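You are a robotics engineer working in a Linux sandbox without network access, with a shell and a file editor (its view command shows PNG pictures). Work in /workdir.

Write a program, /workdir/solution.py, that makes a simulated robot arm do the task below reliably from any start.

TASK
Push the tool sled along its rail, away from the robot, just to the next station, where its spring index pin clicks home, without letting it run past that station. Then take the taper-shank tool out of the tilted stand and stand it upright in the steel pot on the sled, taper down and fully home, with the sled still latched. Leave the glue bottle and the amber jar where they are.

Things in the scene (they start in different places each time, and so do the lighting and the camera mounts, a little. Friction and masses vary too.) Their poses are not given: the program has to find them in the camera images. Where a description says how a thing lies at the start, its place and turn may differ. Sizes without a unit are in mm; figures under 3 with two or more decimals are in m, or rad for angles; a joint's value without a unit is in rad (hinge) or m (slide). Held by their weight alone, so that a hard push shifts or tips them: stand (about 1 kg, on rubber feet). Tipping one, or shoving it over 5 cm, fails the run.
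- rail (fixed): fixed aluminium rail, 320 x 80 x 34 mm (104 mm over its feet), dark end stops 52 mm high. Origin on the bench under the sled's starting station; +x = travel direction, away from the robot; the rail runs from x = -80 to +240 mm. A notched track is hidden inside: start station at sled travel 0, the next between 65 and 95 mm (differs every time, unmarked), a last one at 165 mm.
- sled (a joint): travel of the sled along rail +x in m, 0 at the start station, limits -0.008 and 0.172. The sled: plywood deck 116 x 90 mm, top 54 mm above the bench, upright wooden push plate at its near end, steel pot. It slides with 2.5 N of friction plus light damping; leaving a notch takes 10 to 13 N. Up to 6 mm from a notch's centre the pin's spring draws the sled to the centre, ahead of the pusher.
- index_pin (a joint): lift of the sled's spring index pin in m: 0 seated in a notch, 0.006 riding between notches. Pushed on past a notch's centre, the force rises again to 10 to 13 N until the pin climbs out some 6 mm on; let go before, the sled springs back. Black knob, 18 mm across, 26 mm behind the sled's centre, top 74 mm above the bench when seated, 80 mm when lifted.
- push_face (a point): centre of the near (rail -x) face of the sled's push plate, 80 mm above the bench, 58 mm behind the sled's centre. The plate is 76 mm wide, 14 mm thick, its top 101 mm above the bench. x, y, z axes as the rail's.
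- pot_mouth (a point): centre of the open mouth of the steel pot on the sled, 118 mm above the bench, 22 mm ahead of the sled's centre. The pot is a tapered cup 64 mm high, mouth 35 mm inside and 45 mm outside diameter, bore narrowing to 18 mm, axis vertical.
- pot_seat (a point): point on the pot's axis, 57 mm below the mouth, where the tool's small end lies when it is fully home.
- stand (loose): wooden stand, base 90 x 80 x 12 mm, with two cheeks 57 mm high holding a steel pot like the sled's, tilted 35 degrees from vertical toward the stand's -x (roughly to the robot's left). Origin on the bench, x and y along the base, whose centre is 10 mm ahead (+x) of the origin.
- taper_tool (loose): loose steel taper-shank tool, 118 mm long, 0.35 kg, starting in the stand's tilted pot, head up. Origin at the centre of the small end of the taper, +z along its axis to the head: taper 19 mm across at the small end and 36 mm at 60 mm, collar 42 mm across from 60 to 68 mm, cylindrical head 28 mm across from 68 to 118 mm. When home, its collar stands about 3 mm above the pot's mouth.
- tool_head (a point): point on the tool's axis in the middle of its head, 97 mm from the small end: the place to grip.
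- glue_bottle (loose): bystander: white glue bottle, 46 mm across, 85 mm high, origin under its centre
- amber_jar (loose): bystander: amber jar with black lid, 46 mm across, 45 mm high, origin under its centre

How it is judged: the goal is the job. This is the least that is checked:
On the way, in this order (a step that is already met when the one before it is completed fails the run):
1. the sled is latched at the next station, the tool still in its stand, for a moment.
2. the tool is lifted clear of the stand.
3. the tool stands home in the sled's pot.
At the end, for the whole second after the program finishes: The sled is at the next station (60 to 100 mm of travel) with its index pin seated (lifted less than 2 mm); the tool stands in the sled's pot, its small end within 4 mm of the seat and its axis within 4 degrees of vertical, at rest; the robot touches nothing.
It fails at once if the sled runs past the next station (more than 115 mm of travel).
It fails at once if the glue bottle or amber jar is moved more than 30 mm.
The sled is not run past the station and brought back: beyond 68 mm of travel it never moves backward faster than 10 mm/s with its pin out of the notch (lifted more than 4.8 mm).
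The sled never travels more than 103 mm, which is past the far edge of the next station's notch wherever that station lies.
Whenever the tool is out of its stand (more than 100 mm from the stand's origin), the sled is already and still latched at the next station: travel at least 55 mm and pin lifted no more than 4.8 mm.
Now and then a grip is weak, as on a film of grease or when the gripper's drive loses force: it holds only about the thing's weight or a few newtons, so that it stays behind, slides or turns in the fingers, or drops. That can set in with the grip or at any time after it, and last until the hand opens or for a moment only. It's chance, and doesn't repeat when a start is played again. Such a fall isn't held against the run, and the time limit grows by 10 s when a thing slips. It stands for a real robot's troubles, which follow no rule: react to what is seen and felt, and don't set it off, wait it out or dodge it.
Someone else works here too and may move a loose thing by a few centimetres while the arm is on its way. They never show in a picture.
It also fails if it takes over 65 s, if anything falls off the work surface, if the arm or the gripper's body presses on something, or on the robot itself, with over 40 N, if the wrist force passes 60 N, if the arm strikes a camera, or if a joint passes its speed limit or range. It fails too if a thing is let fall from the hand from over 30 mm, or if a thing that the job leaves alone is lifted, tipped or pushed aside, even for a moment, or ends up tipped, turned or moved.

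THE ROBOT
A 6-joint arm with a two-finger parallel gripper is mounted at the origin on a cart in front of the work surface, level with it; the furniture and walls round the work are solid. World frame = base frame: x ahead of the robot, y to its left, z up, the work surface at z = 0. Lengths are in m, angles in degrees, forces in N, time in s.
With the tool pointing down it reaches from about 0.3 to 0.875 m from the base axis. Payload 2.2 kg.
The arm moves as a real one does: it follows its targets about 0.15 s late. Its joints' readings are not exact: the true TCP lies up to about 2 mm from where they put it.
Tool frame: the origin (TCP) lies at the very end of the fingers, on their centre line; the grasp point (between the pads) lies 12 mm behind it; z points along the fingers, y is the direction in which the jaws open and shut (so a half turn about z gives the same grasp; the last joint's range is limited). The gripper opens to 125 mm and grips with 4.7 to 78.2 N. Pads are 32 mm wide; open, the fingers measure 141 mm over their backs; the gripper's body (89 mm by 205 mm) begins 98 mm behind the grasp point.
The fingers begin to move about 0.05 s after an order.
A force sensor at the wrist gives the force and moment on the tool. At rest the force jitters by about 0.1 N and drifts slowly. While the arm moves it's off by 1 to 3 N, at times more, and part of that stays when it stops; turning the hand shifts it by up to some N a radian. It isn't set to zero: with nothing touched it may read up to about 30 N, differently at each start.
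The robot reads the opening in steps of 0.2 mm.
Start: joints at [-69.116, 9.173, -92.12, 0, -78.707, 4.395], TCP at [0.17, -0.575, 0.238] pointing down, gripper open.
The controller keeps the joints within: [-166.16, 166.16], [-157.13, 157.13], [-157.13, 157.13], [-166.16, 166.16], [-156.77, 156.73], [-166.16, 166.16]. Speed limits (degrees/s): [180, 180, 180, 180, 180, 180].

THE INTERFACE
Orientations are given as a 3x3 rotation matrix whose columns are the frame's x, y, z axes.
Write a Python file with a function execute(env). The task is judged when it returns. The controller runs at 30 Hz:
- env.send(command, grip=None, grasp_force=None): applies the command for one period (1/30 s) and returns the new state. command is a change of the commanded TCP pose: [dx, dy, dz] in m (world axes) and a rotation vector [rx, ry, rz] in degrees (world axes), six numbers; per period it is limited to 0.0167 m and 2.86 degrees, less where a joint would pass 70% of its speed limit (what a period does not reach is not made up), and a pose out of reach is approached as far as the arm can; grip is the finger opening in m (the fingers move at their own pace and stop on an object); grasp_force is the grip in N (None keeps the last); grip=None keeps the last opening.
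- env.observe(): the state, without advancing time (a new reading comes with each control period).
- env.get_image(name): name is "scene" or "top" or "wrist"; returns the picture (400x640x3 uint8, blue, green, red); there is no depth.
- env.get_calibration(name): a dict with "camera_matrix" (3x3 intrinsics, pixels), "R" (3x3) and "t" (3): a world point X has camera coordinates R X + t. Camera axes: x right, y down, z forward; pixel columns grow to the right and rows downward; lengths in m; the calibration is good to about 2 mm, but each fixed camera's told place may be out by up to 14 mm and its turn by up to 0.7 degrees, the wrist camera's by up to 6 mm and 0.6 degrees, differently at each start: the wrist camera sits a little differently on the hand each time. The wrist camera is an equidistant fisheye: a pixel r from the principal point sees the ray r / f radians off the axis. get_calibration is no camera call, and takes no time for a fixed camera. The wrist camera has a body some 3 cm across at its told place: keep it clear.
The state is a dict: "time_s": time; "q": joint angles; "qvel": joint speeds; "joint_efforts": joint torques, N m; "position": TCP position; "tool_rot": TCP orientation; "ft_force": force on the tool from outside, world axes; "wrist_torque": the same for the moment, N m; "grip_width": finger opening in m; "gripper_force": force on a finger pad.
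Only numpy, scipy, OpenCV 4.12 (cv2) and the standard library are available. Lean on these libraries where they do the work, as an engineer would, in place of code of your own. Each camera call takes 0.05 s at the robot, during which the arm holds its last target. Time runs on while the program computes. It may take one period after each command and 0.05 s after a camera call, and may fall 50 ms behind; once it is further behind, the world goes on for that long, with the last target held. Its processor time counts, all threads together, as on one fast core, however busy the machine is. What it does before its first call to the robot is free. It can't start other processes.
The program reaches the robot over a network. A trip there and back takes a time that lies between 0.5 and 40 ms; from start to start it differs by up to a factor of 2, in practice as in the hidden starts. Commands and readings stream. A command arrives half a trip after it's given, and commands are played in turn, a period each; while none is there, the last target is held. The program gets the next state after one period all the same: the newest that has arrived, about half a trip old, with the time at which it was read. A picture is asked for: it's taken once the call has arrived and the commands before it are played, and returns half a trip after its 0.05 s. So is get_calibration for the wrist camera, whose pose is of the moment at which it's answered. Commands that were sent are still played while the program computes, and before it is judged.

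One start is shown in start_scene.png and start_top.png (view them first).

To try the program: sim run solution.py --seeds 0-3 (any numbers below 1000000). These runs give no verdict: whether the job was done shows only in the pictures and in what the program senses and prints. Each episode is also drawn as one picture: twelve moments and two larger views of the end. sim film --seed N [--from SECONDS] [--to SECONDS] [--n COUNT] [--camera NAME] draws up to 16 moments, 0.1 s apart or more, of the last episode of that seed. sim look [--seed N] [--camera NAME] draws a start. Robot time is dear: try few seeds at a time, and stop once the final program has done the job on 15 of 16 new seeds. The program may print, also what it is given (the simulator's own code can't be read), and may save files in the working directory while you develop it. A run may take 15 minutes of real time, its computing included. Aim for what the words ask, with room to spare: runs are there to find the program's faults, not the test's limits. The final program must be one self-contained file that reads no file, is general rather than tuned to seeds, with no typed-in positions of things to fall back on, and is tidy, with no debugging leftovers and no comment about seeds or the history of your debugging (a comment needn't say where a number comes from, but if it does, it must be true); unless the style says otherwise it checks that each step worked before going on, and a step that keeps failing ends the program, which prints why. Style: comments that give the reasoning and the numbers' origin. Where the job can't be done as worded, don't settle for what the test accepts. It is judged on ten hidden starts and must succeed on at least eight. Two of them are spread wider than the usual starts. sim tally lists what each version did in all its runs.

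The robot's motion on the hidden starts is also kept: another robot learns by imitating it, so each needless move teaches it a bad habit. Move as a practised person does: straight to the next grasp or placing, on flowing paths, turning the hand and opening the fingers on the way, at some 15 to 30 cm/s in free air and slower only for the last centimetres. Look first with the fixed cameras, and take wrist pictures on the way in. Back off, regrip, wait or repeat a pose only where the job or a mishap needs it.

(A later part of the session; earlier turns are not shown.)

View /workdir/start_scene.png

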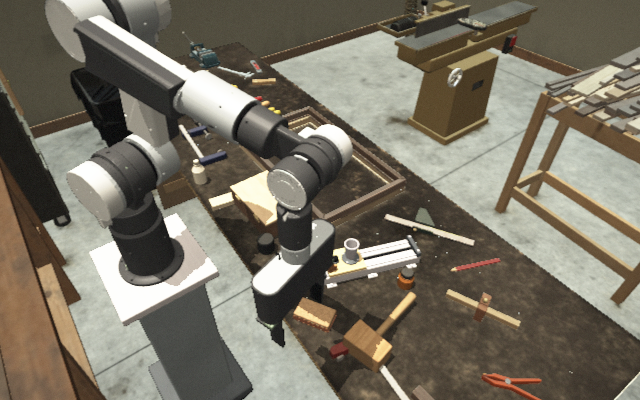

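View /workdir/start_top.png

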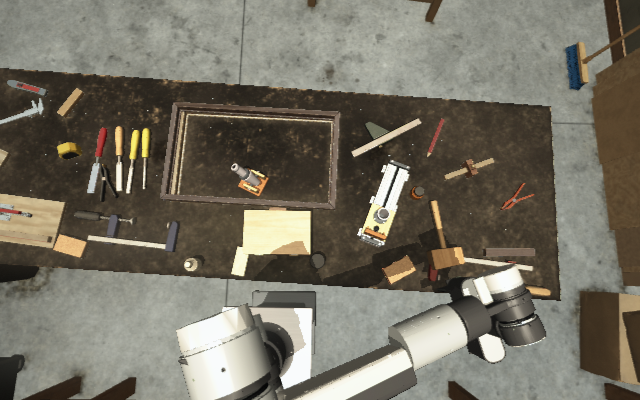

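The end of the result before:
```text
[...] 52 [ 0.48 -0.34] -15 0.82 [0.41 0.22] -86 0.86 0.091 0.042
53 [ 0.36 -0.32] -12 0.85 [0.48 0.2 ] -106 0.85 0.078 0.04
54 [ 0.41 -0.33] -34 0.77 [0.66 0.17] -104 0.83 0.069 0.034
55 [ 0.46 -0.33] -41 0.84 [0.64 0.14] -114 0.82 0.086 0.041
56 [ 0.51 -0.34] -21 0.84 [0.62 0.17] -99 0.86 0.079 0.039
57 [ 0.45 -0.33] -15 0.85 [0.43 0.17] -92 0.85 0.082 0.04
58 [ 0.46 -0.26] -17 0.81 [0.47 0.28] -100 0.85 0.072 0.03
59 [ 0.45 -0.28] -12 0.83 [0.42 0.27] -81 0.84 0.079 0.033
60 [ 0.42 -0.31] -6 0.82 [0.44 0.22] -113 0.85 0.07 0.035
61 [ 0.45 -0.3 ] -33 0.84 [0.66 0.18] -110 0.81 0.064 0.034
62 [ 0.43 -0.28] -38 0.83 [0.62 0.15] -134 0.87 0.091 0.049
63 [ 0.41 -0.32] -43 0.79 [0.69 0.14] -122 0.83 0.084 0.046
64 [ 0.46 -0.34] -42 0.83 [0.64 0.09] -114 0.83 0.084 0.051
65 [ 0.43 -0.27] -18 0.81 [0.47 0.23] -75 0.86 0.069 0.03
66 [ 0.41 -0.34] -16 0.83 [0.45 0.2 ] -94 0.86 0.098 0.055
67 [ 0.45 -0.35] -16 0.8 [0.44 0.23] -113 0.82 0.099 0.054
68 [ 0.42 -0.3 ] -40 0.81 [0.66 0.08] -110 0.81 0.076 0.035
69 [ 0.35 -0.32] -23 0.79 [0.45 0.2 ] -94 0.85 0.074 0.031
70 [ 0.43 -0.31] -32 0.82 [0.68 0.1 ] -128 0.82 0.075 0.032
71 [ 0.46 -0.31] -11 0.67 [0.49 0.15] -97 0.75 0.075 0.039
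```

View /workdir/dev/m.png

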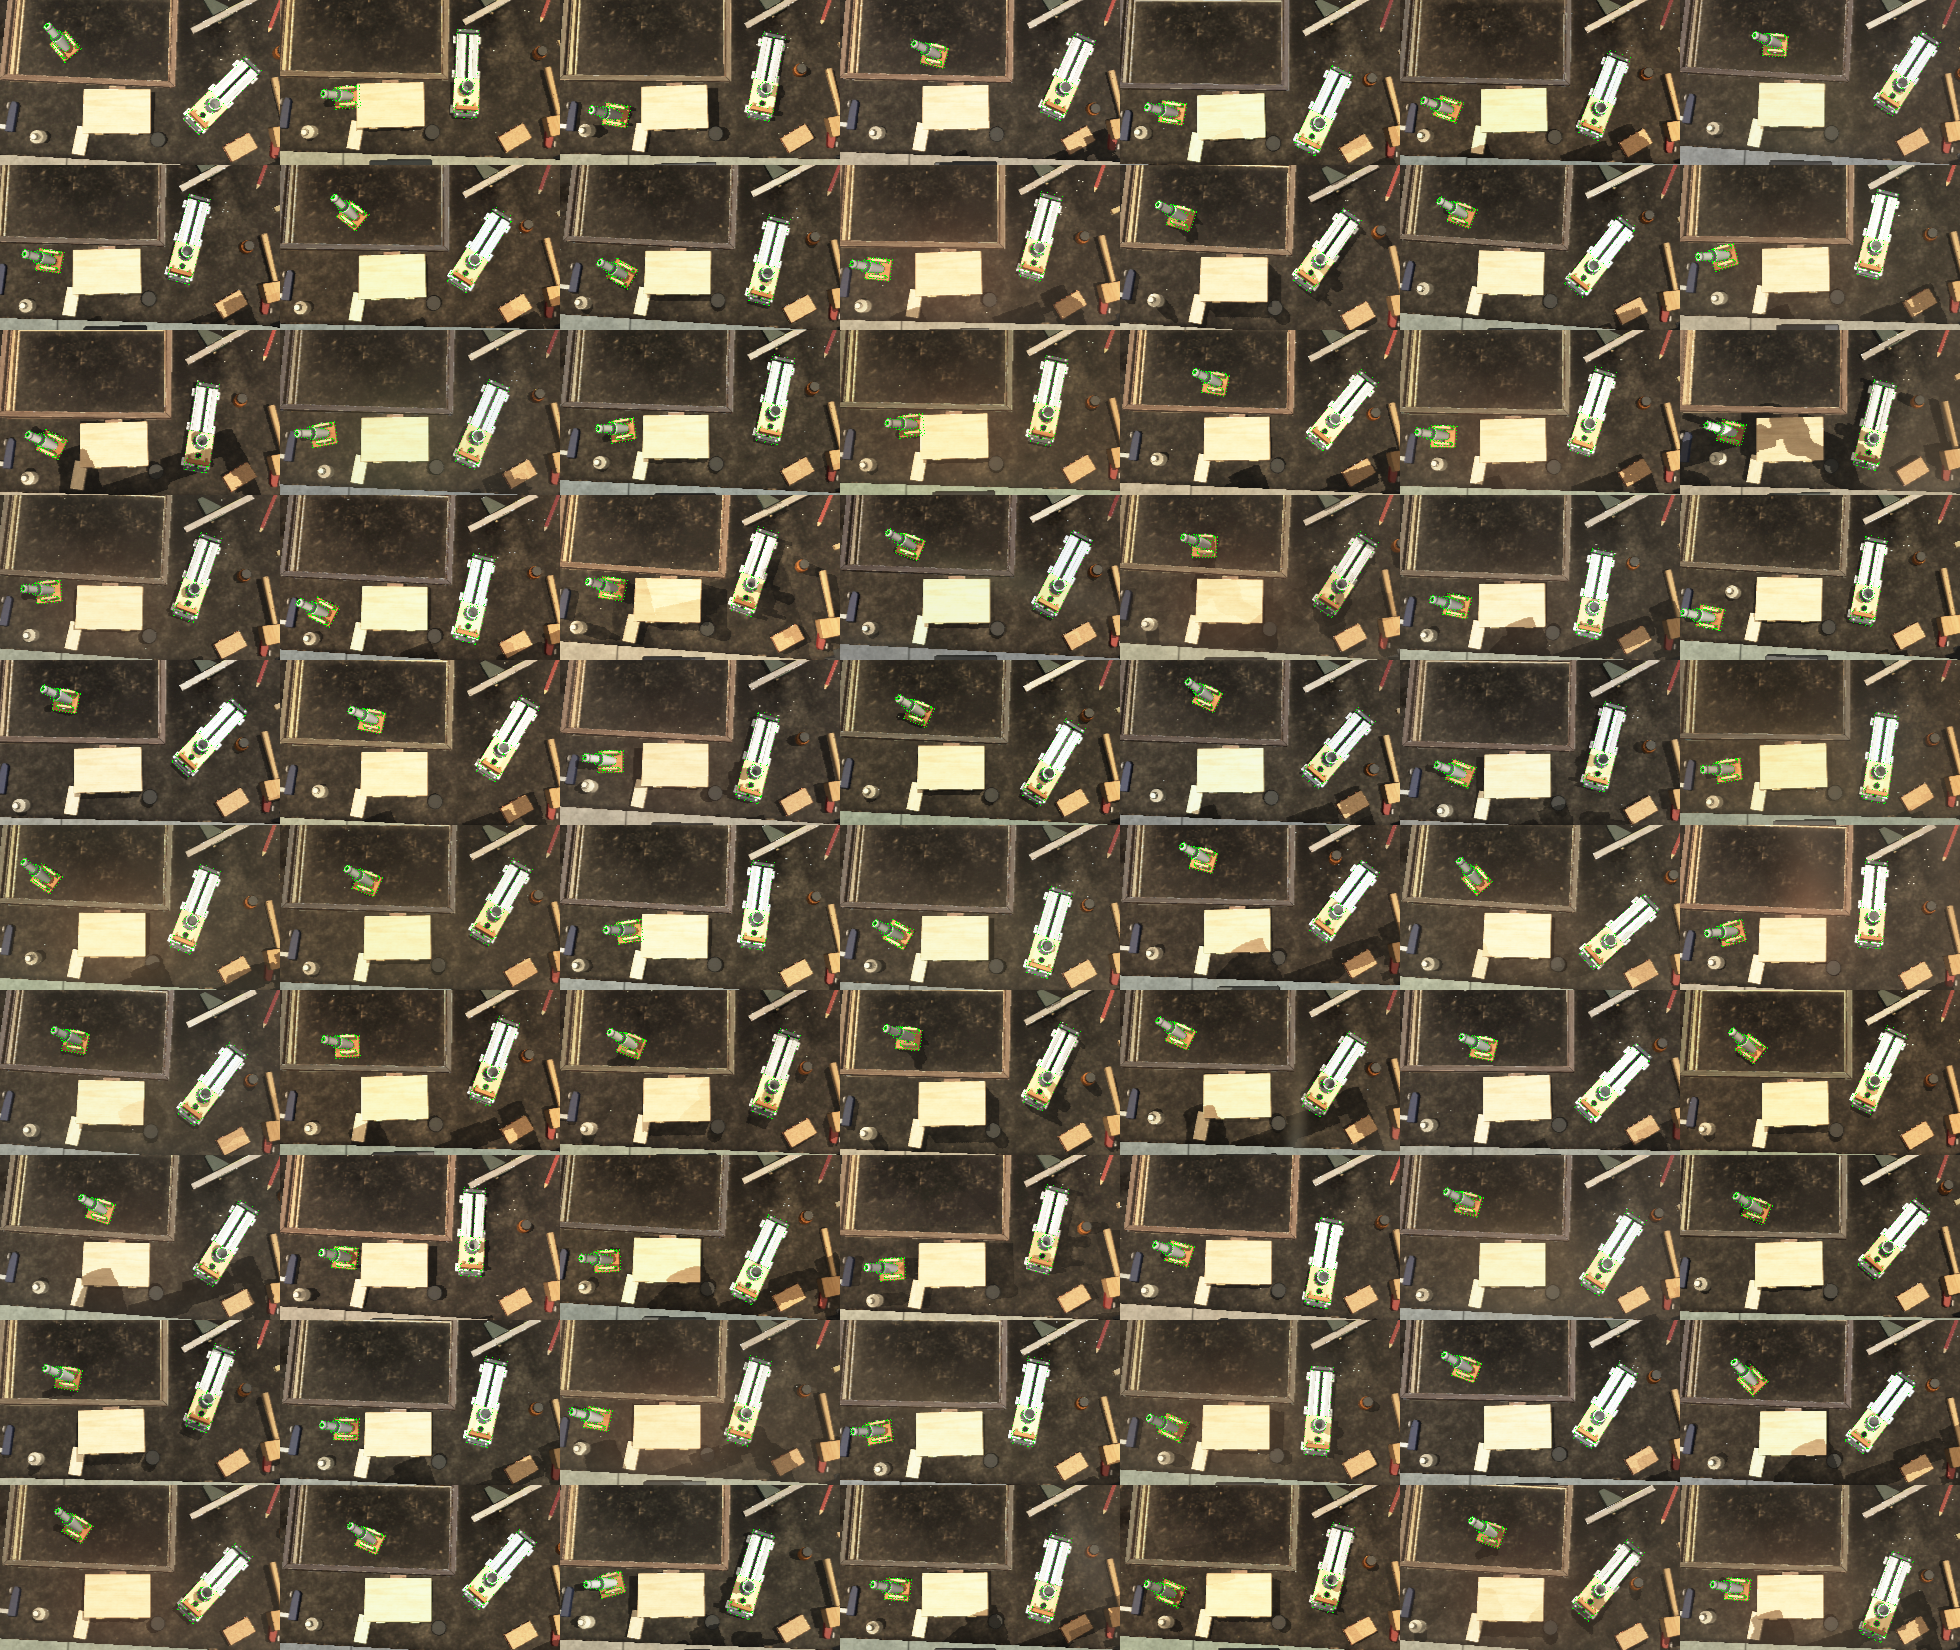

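```bash
cd /workdir; cat > dev/part_arm.py <<'E'


# ----------------------------------------------------------------------------------------- arm

RATE = 30
START_JOINTS = np.radians([-69.116, 9.173, -92.12, 0, -78.707, 4.395])
JOINT_LIMITS = np.radians([166.16, 157.13, 157.13, 166.16, 156.73, 166.16])
# Joint axes and the link after each, fitted to the robot's own joint and TCP readings.
AXES = np.array([Z, Y, -Y, Z, -Y, Z])
LINKS = np.array([(0, 0, 0.3396), (0, 0, 0.4041), (0, 0.016, 0.5444), (0, -0.0618, 0),
                  (0, 0, 0.3934), (0, 0, 0)])


def forward(q):
    """TCP positions, orientations and Jacobians for rows of joint angles."""
    p, R, pivots, axes = np.zeros((len(q), 3)), np.eye(3)[None], [], []
    for i, (axis, link) in enumerate(zip(AXES, LINKS)):
        R = R @ Rotation.from_rotvec(q[:, i, None] * axis).as_matrix()
        pivots.append(p)
        axes.append(R @ axis)
        p = p + R @ link
    pivots, axes = np.stack(pivots, 1), np.stack(axes, 1)
    jacobian = np.concatenate([np.cross(axes, p[:, None] - pivots), axes], 2).swapaxes(1, 2)
    return p, R * (-1, -1, 1), jacobian


def effort(q, routes):
    """Rate routes (lists of hand poses) from joint angles q: the joints' travel, in radians, plus
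    a steep penalty for nearing a joint limit, a straight elbow or a straight wrist."""
    routes = np.array(routes)
    q = np.tile(q, (len(routes), 1))
    travel, strain = np.zeros((2, len(routes)))
    for goal in routes.swapaxes(0, 1):
        p0, R0, _ = forward(q)
        turn = Rotation.from_matrix(goal[:, :3, :3] @ R0.swapaxes(1, 2)).as_rotvec()
        steps = 2 + int(max(np.abs(turn).max() / 0.25, np.abs(goal[:, :3, 3] - p0).max() / 0.08))
        q0 = q
        for share in np.r_[np.linspace(0, 1, steps + 1)[1:], 1]:
            p, R, jacobian = forward(q)
            aim = Rotation.from_rotvec(share * turn).as_matrix() @ R0
            error = np.c_[p0 + share * (goal[:, :3, 3] - p0) - p,
                          Rotation.from_matrix(aim @ R.swapaxes(1, 2)).as_rotvec()]
            damped = jacobian @ jacobian.swapaxes(1, 2) + 1e-4 * np.eye(6)
            q = q + (jacobian.swapaxes(1, 2) @ np.linalg.solve(damped, error[..., None]))[..., 0]
            near = np.c_[np.abs(q) - JOINT_LIMITS + 12 * DEG, q[:, 2] + 35 * DEG,
                         25 * DEG - np.abs(q[:, 4])]
            strain = np.maximum(strain, near.max(1))
        travel += np.linalg.norm(q - q0, axis=1)
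    return travel + 20 * strain


class Arm:
    """Streams smooth motion, and takes pictures.

    A lead pose runs in straight lines from goal to goal. The command is the mean of its last
    0.6 s, which rounds the corners, eases every start and stop, and lets a goal change on the
    way. A move returns when the lead arrives, so consecutive moves flow into one another.
    """

    WINDOW = np.hanning(19)[1:-1] / np.hanning(19).sum()
    SPIN = 75 * DEG  # per second; keeps the joints under the 126 deg/s at which commands are cut

    def __init__(self, env):
        self.env = env
        self.state = env.observe()
        self.states = deque([self.state], maxlen=RATE)
        p, R, _ = forward(START_JOINTS[None])
        self.command = frame(R[0], p[0])
        self.halt()
        self.opening = self.squeeze = None
        self.watch = None  # called after every period
        lens = env.get_calibration("wrist")
        self.lens = lens["camera_matrix"]
        self.hand_eye = frame(lens["R"], lens["t"]) @ self.hand  # hand frame to camera frame

    @property
    def hand(self):
        return frame(self.state["tool_rot"], self.state["position"])

    @property
    def time(self):
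        return self.state["time_s"]

    @property
    def joints(self):
        return np.radians(self.state["q"])

    def force(self, periods=1):
        return np.mean([s["ft_force"] for s in list(self.states)[-periods:]], axis=0)

    def halt(self):
        """Stop the command where it is. Meant for low speeds."""
        self.lead = self.command
        self.trail = deque([self.lead] * len(self.WINDOW), maxlen=len(self.WINDOW))

    def nudge(self, shift):
        """Shift the whole motion at once, past the smoothing, to give way to a force."""
        self.lead = shifted(self.lead, shift)
        self.trail.extend([shifted(T, shift) for T in self.trail])

    def tick(self):
        self.trail.append(self.lead)
        mean = np.tensordot(self.WINDOW, np.array(self.trail), 1)
        u, _, vt = np.linalg.svd(mean[:3, :3])
        target = frame(u @ vt, mean[:3, 3])
        shift, turn = difference(self.command, target)
        self.command = target
        self.state = self.env.send(np.r_[shift, turn / DEG], self.opening, self.squeeze)
        self.states.append(self.state)
        if self.watch:
            self.watch()

    def move(self, goal, speed, until=lambda: False):
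        """Lead to a pose, or to what a function gives; return whether `until` cut it short."""
        while not until():
            shift, turn = difference(self.lead, goal() if callable(goal) else goal)
            seconds = max(np.linalg.norm(shift) / speed, np.linalg.norm(turn) / self.SPIN)
            periods = max(round(seconds * RATE), 1)
            self.lead = advanced(self.lead, shift / periods, turn / periods)
            self.tick()
            if periods == 1:
                return False
        return True

    def wait(self, seconds, until=lambda: False):
        for _ in range(round(seconds * RATE)):
            if until():
                return True
            self.tick()
        return until()

    def arrive(self, within=1.5 * MM, until=lambda: False):
        """Let the hand catch up with the lead."""
        self.wait(0.9, lambda: distance(self.hand, self.lead) < within or until())

    def top_view(self):
        image, lens = self.env.get_image("top"), self.env.get_calibration("top")
        return View(image, lens["camera_matrix"], frame(lens["R"], lens["t"]), fisheye=False)

    def wrist_view(self, hide_fingers=True):
        """A wrist picture. It is taken at the start of the call's 0.05 s, so the hand's pose is
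        interpolated for that moment."""
        before, then = self.hand, self.time
        image = self.env.get_image("wrist")
        self.state = self.env.observe()
        share = np.clip(1 - 0.05 / max(self.time - then, 1e-3), 0, 1)
        hand = advanced(before, *(share * d for d in difference(before, self.hand)))
        view = View(image, self.lens, self.hand_eye @ np.linalg.inv(hand), fisheye=True)
        view.hand = hand
        if hide_fingers:
            for corners in fingers(self.state["grip_width"]):
                view.cover(hand, corners)
            view.covered[int(view.project(hand, MM * np.array([17, 0, -85]))[1]):] = 1  # the body
        return view

    def calibrate(self):
        """Correct the wrist camera's told mount: the open pads show where the hand really is."""
        view = self.wrist_view(hide_fingers=False)
        model = Model(pads(self.state["grip_width"]), spacing=2.5 * MM)
        _, T = view.search(model, [view.hand], grid(12 * MM, 1 * MM, view.hand[:3, :2].T))[0]
        T, quality = fit([view], model, T, (4, 4, 4, 0.5, 0.5, 0.5), reaches=(5, 3, 2, 2))
        print('cal',quality,np.array(difference(np.eye(4),np.linalg.inv(view.hand)@T))*[[1000],[57.3]]) #DBG
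        if quality < 0.5:
            return False
        self.hand_eye = view.extrinsic @ T
        return True
E
cat > dev/part_job.py <<'E'


# ----------------------------------------------------------------------------------------- job

FAST, BRISK = 0.27, 0.15
GRASP_POINT = -12 * MM
HALF_PAD = 16 * MM
OPEN = 70 * MM
DOWN = pose(turn=np.pi * X)

def dbg(name,T,*a): print('%s %s yaw %.1f tilt %.1f'%(name,(T[:3,3]*1000).round(1),np.degrees(np.arctan2(T[1,0],T[0,0])),np.degrees(angle(T[:3,2],Z))),*[round(float(x),3) for x in a]) #DBG

def track(view, model, T, radius, yaws):
    _, guess = view.search(model, turns(T, yaws), grid(radius, 4 * MM))[0]
    return fit([view], model, level(guess), ON_BENCH)

def level(T):
    return pose(T[:3, 3] * (1, 1, 0), np.arctan2(T[1, 0], T[0, 0]) * Z)

class Job:
    def __init__(self, env):
        self.arm = Arm(env)

    def glance_at(self, ranges, goal, look):
        ranges = list(ranges)
        def watch():
            gap = distance(self.arm.hand, goal())
            if ranges and gap < ranges[0]:
                while ranges and gap < ranges[0]: ranges.pop(0)
                look()
        return watch

    def run(self):
        arm = self.arm
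        top = arm.top_view()
        self.sled, a = find_from_above(top, SLED_AT_START, MM * np.array([-51, 0, 100]), range(-88, 60, 8))
        self.stand, b = find_from_above(top, LOADED_STAND, MM * np.array([10, 0, 12]), range(-180, 1, 12))
        dbg('sled',self.sled,a);dbg('stand',self.stand,b)
        arm.calibrate()
        arm.opening = 0
        def pusher(x, z): return self.sled @ pose((PUSH_FACE - HALF_PAD + x, 0, z)) @ DOWN
        def see_sled():
            self.sled, q = track(arm.wrist_view(), SLED_AT_START, self.sled, 45*MM, [0])
            dbg('sled',self.sled,q,arm.time)
        arm.watch = self.glance_at((0.3,0.17,0.07), lambda: pusher(0,.074), see_sled)
        arm.move(lambda: pusher(-.035,.125), FAST)
        arm.move(lambda: pusher(-.012,.074), BRISK)
        arm.move(lambda: pusher(.048,.074), .05)
        arm.watch=None
        def travel(): return (np.linalg.inv(pusher(0,.074))@arm.hand)[0,3]
        x=self.sled[:3,0]
        arm.move(pusher(.055,.074), .02)
        arm.wait(0)
        arm.move(pusher(.06,.074), .02)
        f0=arm.force(5)
        arm.move(pusher(.105,.074), .02, until=lambda: -(arm.force()-f0)@x>3)
        arm.halt()
        t=travel();print('travel',t)
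        self.sled=self.sled@pose(t*X)
        arm.move(pusher(-.012,.09), .08)
        arm.move(pusher(-.012,.16), FAST,until=lambda:arm.hand[2,3]>.08)
        model=sled_on_rail(t)
        self.sled,q=track(arm.wrist_view(),model,self.sled,16*MM,[0]);dbg('sled2',self.sled,q)
        arm.move(shifted(arm.lead,(.16-arm.lead[2,3])*Z), FAST)
        arm.opening=OPEN
        def grasp(lean):
            tool=self.stand@STAND_SEAT
            return tool@pose(TOOL_HEAD*Z,(35-lean)*DEG*Y)@pose(turn=np.pi*Y)@pose(-GRASP_POINT*Z)
        leans=np.arange(35,-1,-5)
        c=effort(arm.joints,[[shifted(grasp(l),.08*Z),grasp(l),shifted(grasp(l),.065*(self.stand@STAND_SEAT)[:3,2]+.05*Z)] for l in leans])+.04*(35-leans)
        lean=leans[c.argmin()];print(c.round(2),lean)
        def see_stand():
            self.stand, q = track(arm.wrist_view(), LOADED_STAND, self.stand, 55*MM, [-16,-8,0,8,16])
            dbg('stand',self.stand,q,arm.time)
        arm.watch = self.glance_at((0.3,0.19,0.11,.05), lambda: grasp(lean), see_stand)
        arm.move(lambda: shifted(grasp(lean),.085*Z), FAST)
        arm.move(lambda: grasp(lean), .11)
        arm.move(lambda: grasp(lean), .11, until=lambda: False)
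        for i in range(25):
            if distance(arm.hand,grasp(lean))<2*MM: break
            arm.move(lambda: grasp(lean), .11)
        arm.watch=None
        arm.opening=0;arm.squeeze=50
        arm.wait(1.5,lambda:arm.state['gripper_force']>35)
        tool=self.stand@STAND_SEAT
        self.held=np.linalg.inv(arm.hand)@tool
        dbg('held',self.held,arm.state['grip_width'],arm.time)
        def see_tool():
            v=arm.wrist_view()
            T,q=fit([v],TOOL,v.hand@self.held@pose(0*Z),(3,3,5,3,3,.01))
            dbg('held',np.linalg.inv(v.hand)@T,q,arm.time)
            for s in TAPER+HEAD[:2]: v.cover(T,s[0].reshape(-1,3))
            if distance(v.hand,self.sled)<.33:
                S,q=fit([v],model,self.sled,ON_BENCH);dbg('sled3',S,q)
                if q>.5:self.sled=S
        see_tool()
        g=arm.lead
        def over(h,yaw): return self.sled@POT_SEAT@pose(h*Z,yaw*DEG*Z)@np.linalg.inv(self.held)
        up=shifted(g,.065*tool[:3,2])
        yaws=np.arange(0,360,15)
        c=effort(arm.joints,[[shifted(up,.05*Z),over(.09,y),over(0,y)] for y in yaws]);yaw=yaws[c.argmin()];print(c.round(1),yaw)
        arm.move(shifted(g,.01*tool[:3,2]),.06)
        arm.move(up,BRISK)
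        see_tool()
        arm.watch = self.glance_at((0.4,0.2,0.11,.06), lambda: over(0,yaw), see_tool)
        arm.move(shifted(up,.05*Z),FAST)
        arm.move(lambda:over(.095,yaw),FAST)
        arm.move(lambda:over(.012,yaw),.11)
        arm.move(lambda:over(.005,yaw),.02)
        f0=arm.force(4)
        arm.move(lambda:over(-.01,yaw),.02,until=lambda:(arm.force()-f0)[2]>3)
        arm.wait(.6,until=lambda:(arm.force()-f0)[2]>3)
        arm.halt();arm.watch=None
        dbg('tip',np.linalg.inv(self.sled@POT_SEAT)@arm.hand@self.held,arm.time)
        arm.opening=OPEN
        arm.wait(.25)
        arm.move(arm.lead@pose(-.07*Z),BRISK);arm.arrive()
        v=arm.wrist_view()
        T,q=fit([v],Model(HEAD),self.sled@POT_SEAT,(1,1,5,3,3,.01));dbg('end',np.linalg.inv(self.sled@POT_SEAT)@T,q)


def execute(env):
    try:
        Job(env).run()
    except Failure as why:
        print("Stopped:", why)
E
cat > dev/rec.py <<'E'

_execute=execute
class _Rec:
    def __init__(s,env): s.env=env;s.log=[];s.pics=[];s.cal={}
    def observe(s): return s.env.observe()
    def send(s,c,g=None,f=None):
        st=s.env.send(c,grip=g,grasp_force=f);s.log.append((st,np.array(c),g,f));return st
    def get_image(s,n):
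        a=s.env.observe();im=s.env.get_image(n);s.pics.append((n,im,a,s.env.observe()));return im
    def get_calibration(s,n):
        c=s.env.get_calibration(n);s.cal[n]=(c,s.env.observe());return c
def execute(env):
    import pickle,os
    np.set_printoptions(precision=2,suppress=True,linewidth=170)
    r=_Rec(env)
    try:_execute(r)
    finally:
        n=len([f for f in os.listdir('data') if f.startswith('run_')])
        fn='data/run_%d_%d.pkl'%(n,abs(r.cal['top'][0]['t'][0])*1e6%1000);pickle.dump((r.log,r.pics,r.cal),open(fn,'wb'));print(fn)
E
cat > dev/build.sh <<'E'
cd /workdir; cat dev/part_vision.py dev/part_arm.py dev/part_job.py > dev/full.py; cat dev/full.py dev/rec.py > dev/try.py; grep -v '#DBG' dev/full.py > solution.py
E
sh dev/build.sh; time sim run dev/try.py --seeds 0
```

```text
seed 0: ran (18.57 s, 0.12 s of it while the program computed)
  peaks (forces smoothed over 0.04 s; joint_speed as a share of its limit): {'wrist_N': 27.95, 'joint_speed': 0.28}
  printed:
    sled [ 424.6 -349.6   -0.1] yaw -45.8 tilt 0.0 0.869
    stand [677.6 179.8  -0. ] yaw -138.2 tilt 0.0 0.857
    cal 0.7094594594594594 [[-4.94  1.64 -0.37]
     [ 0.21 -0.   -0.21]]
    sled [ 422.4 -349.1   -0.6] yaw -45.3 tilt 0.0 0.877 1.008
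    sled [ 421.5 -350.4   -0.5] yaw -45.3 tilt 0.1 0.852 1.558
    sled [ 421.4 -349.8   -0.1] yaw -45.1 tilt 0.0 0.803 2.083
    travel 0.08894167545455156
    sled2 [ 483.7 -414.2    0.4] yaw -45.2 tilt 0.0 0.77
    [20.55 15.35  9.03  4.02  3.02  3.05  3.11  3.2 ] 15
    stand [668.3 182.3   0.1] yaw -138.1 tilt 0.0 0.963 8.183
    stand [667.8 181.6   0.2] yaw -138.2 tilt 0.0 0.906 8.667
    stand [667.8 183.    0.4] yaw -137.9 tilt 0.0 0.93 9.092
    stand [666.7 180.6   0.5] yaw -138.3 tilt 0.1 0.966 9.742
    held [-33.3  -0.   79.8] yaw -180.0 tilt 160.0 0.027 10.575
    held [-33.5  -0.6  80.3] yaw -180.0 tilt 160.1 0.918 10.625
    [10.1 14.7 19.3 23.9 28.4 32.8  3.2  3.   2.9  2.8  2.7  2.6  2.5  2.5  2.5  2.5  2.5  2.6  2.7  2.7  2.8  3.   3.1  5.7] 210
    held [-33.4  -0.8  80.3] yaw -180.0 tilt 160.2 0.905 11.208
    held [-33.9  -0.   80.7] yaw -180.0 tilt 160.0 0.976 13.0
    held [-34.1  -0.1  80.7] yaw -180.0 tilt 160.0 0.965 13.85
    sled3 [ 481.9 -414.1   -0.2] yaw -45.4 tilt 0.1 0.892
    held [-34.9   0.   80.9] yaw -180.0 tilt 159.6 0.929 14.367
    sled3 [ 482.  -412.7   -0.5] yaw -45.3 tilt 0.2 0.938
    held [-34.6  -0.3  80.6] yaw -180.0 tilt 159.7 0.929 14.917
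    sled3 [ 482.5 -412.1   -0.8] yaw -45.4 tilt 0.3 0.941
    tip [ 1.2 -0.3  2.1] yaw -150.1 tilt 0.1 15.917
    end [ 0.3 -0.  -1.8] yaw 0.0 tilt 0.5 0.86
    data/run_0_692.pkl
seed 0 drawn, picture: /workdir/pics/film_3_0.png
1 run

real	0m36.117s
user	0m0.024s
sys	0m0.012s
```

View /workdir/pics/film_3_0.png

```bash
cd /workdir; python3 -c "import matplotlib" ; cat > dev/plot.py <<'E'
import sys,pickle,glob
from full import *
def load(n):
    return pickle.load(open(glob.glob(f'data/run_{n}_*.pkl')[0],'rb'))
def chart(t,ys,name,w=1800,h=240):
    im=np.full((h,w,3),255,np.uint8);ys=np.array(ys).reshape(len(t),-1);lo,hi=ys.min(),ys.max()+1e-9
    fx=lambda x:((x-t[0])/(t[-1]-t[0])*(w-60)+50);fy=lambda y:h-15-(y-lo)/(hi-lo)*(h-30)
    for x in np.arange(np.ceil(t[0]),t[-1],1): cv2.line(im,(int(fx(x)),0),(int(fx(x)),h),(220,)*3);cv2.putText(im,'%g'%x,(int(fx(x)),h-2),0,.4,0)
    for y in np.linspace(lo,hi,5): cv2.line(im,(50,int(fy(y))),(w,int(fy(y))),(220,)*3);cv2.putText(im,'%.2f'%y,(0,int(fy(y))),0,.4,0)
    for k in range(ys.shape[1]): cv2.polylines(im,[np.c_[fx(t),fy(ys[:,k])].astype(np.int32)],False,[(0,0,255),(0,150,0),(255,0,0)][k%3],1,cv2.LINE_AA)
    cv2.putText(im,name,(60,14),0,.5,0);return im
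if __name__=='__main__':
    log,pics,cal=load(sys.argv[1]);a,b=(float(x) for x in sys.argv[2:4]) if len(sys.argv)>2 else (0,99)
    t=np.array([l[0]['time_s'] for l in log]);g=lambda k:np.array([l[0][k] for l in log])
    C=forward(START_JOINTS[None])[0]+np.cumsum([l[1][:3] for l in log],0);P=g('position')
    E=P-np.stack([np.interp(t-.14,t,C[:,k]) for k in range(3)],1);m=(t>a)&(t<b)
    V=np.linalg.norm(np.gradient(P,t,axis=0),axis=1)
    F=g('ft_force');M=g('wrist_torque')
    cv2.imwrite('dev/m.png',np.vstack([chart(t[m],y[m],n) for y,n in((F-F[m][0],'force'),(M-M[m][0],'torque'),(np.clip(E*1000,-4,4),'err'),(V,'speed'),(P,'pos'),(np.c_[g('grip_width')*1000,g('gripper_force')],'grip'))]))
E
python3 dev/plot.py 0
```

View /workdir/dev/m.png

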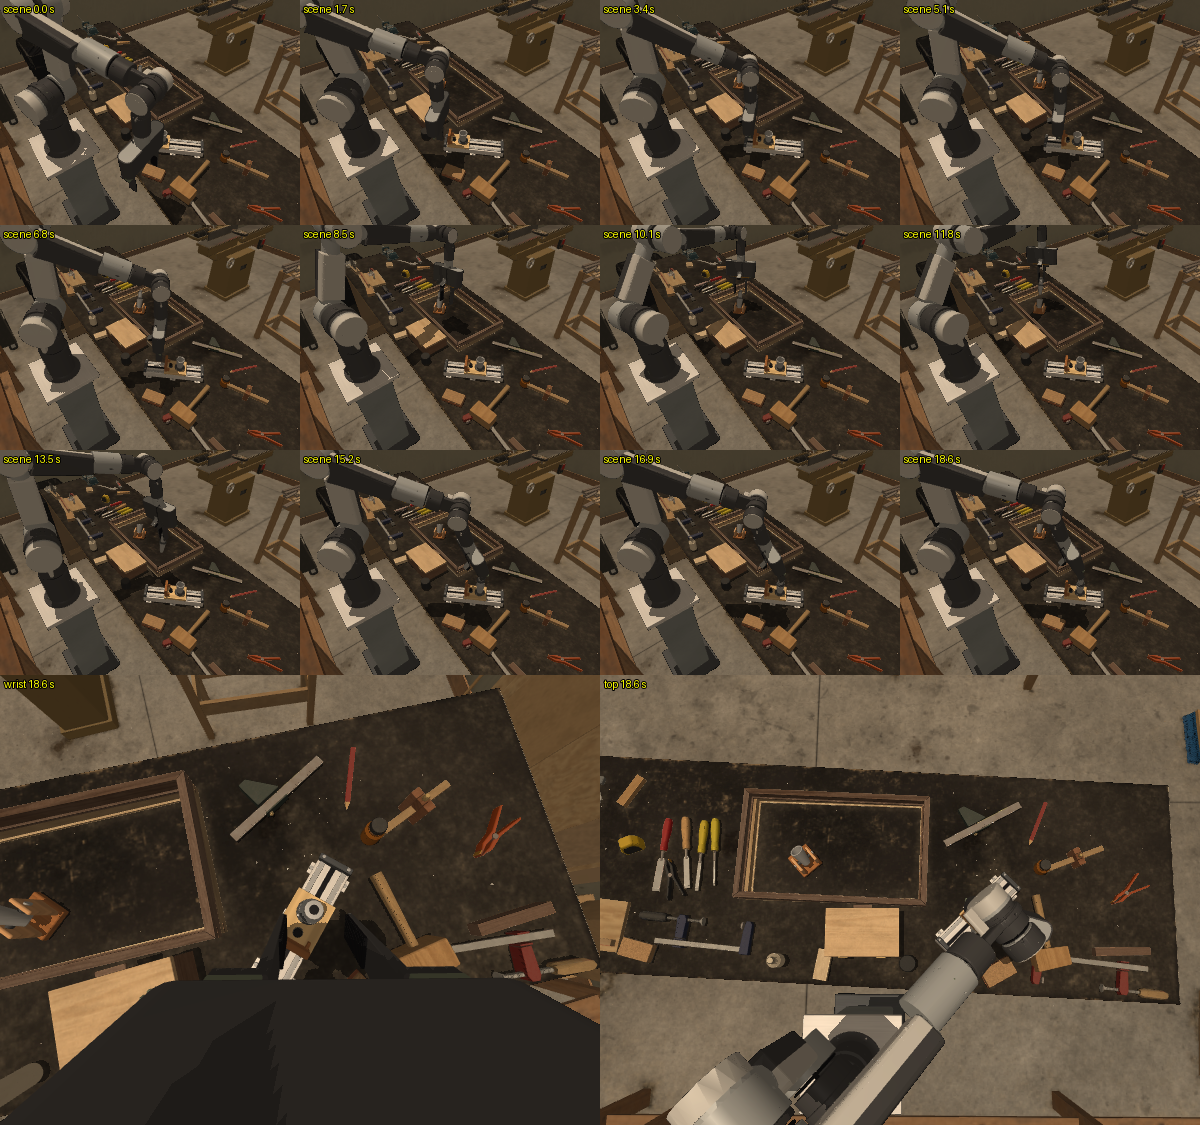

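```text
Traceback (most recent call last):
  File "<string>", line 1, in <module>
    import matplotlib
ModuleNotFoundError: No module named 'matplotlib'
```

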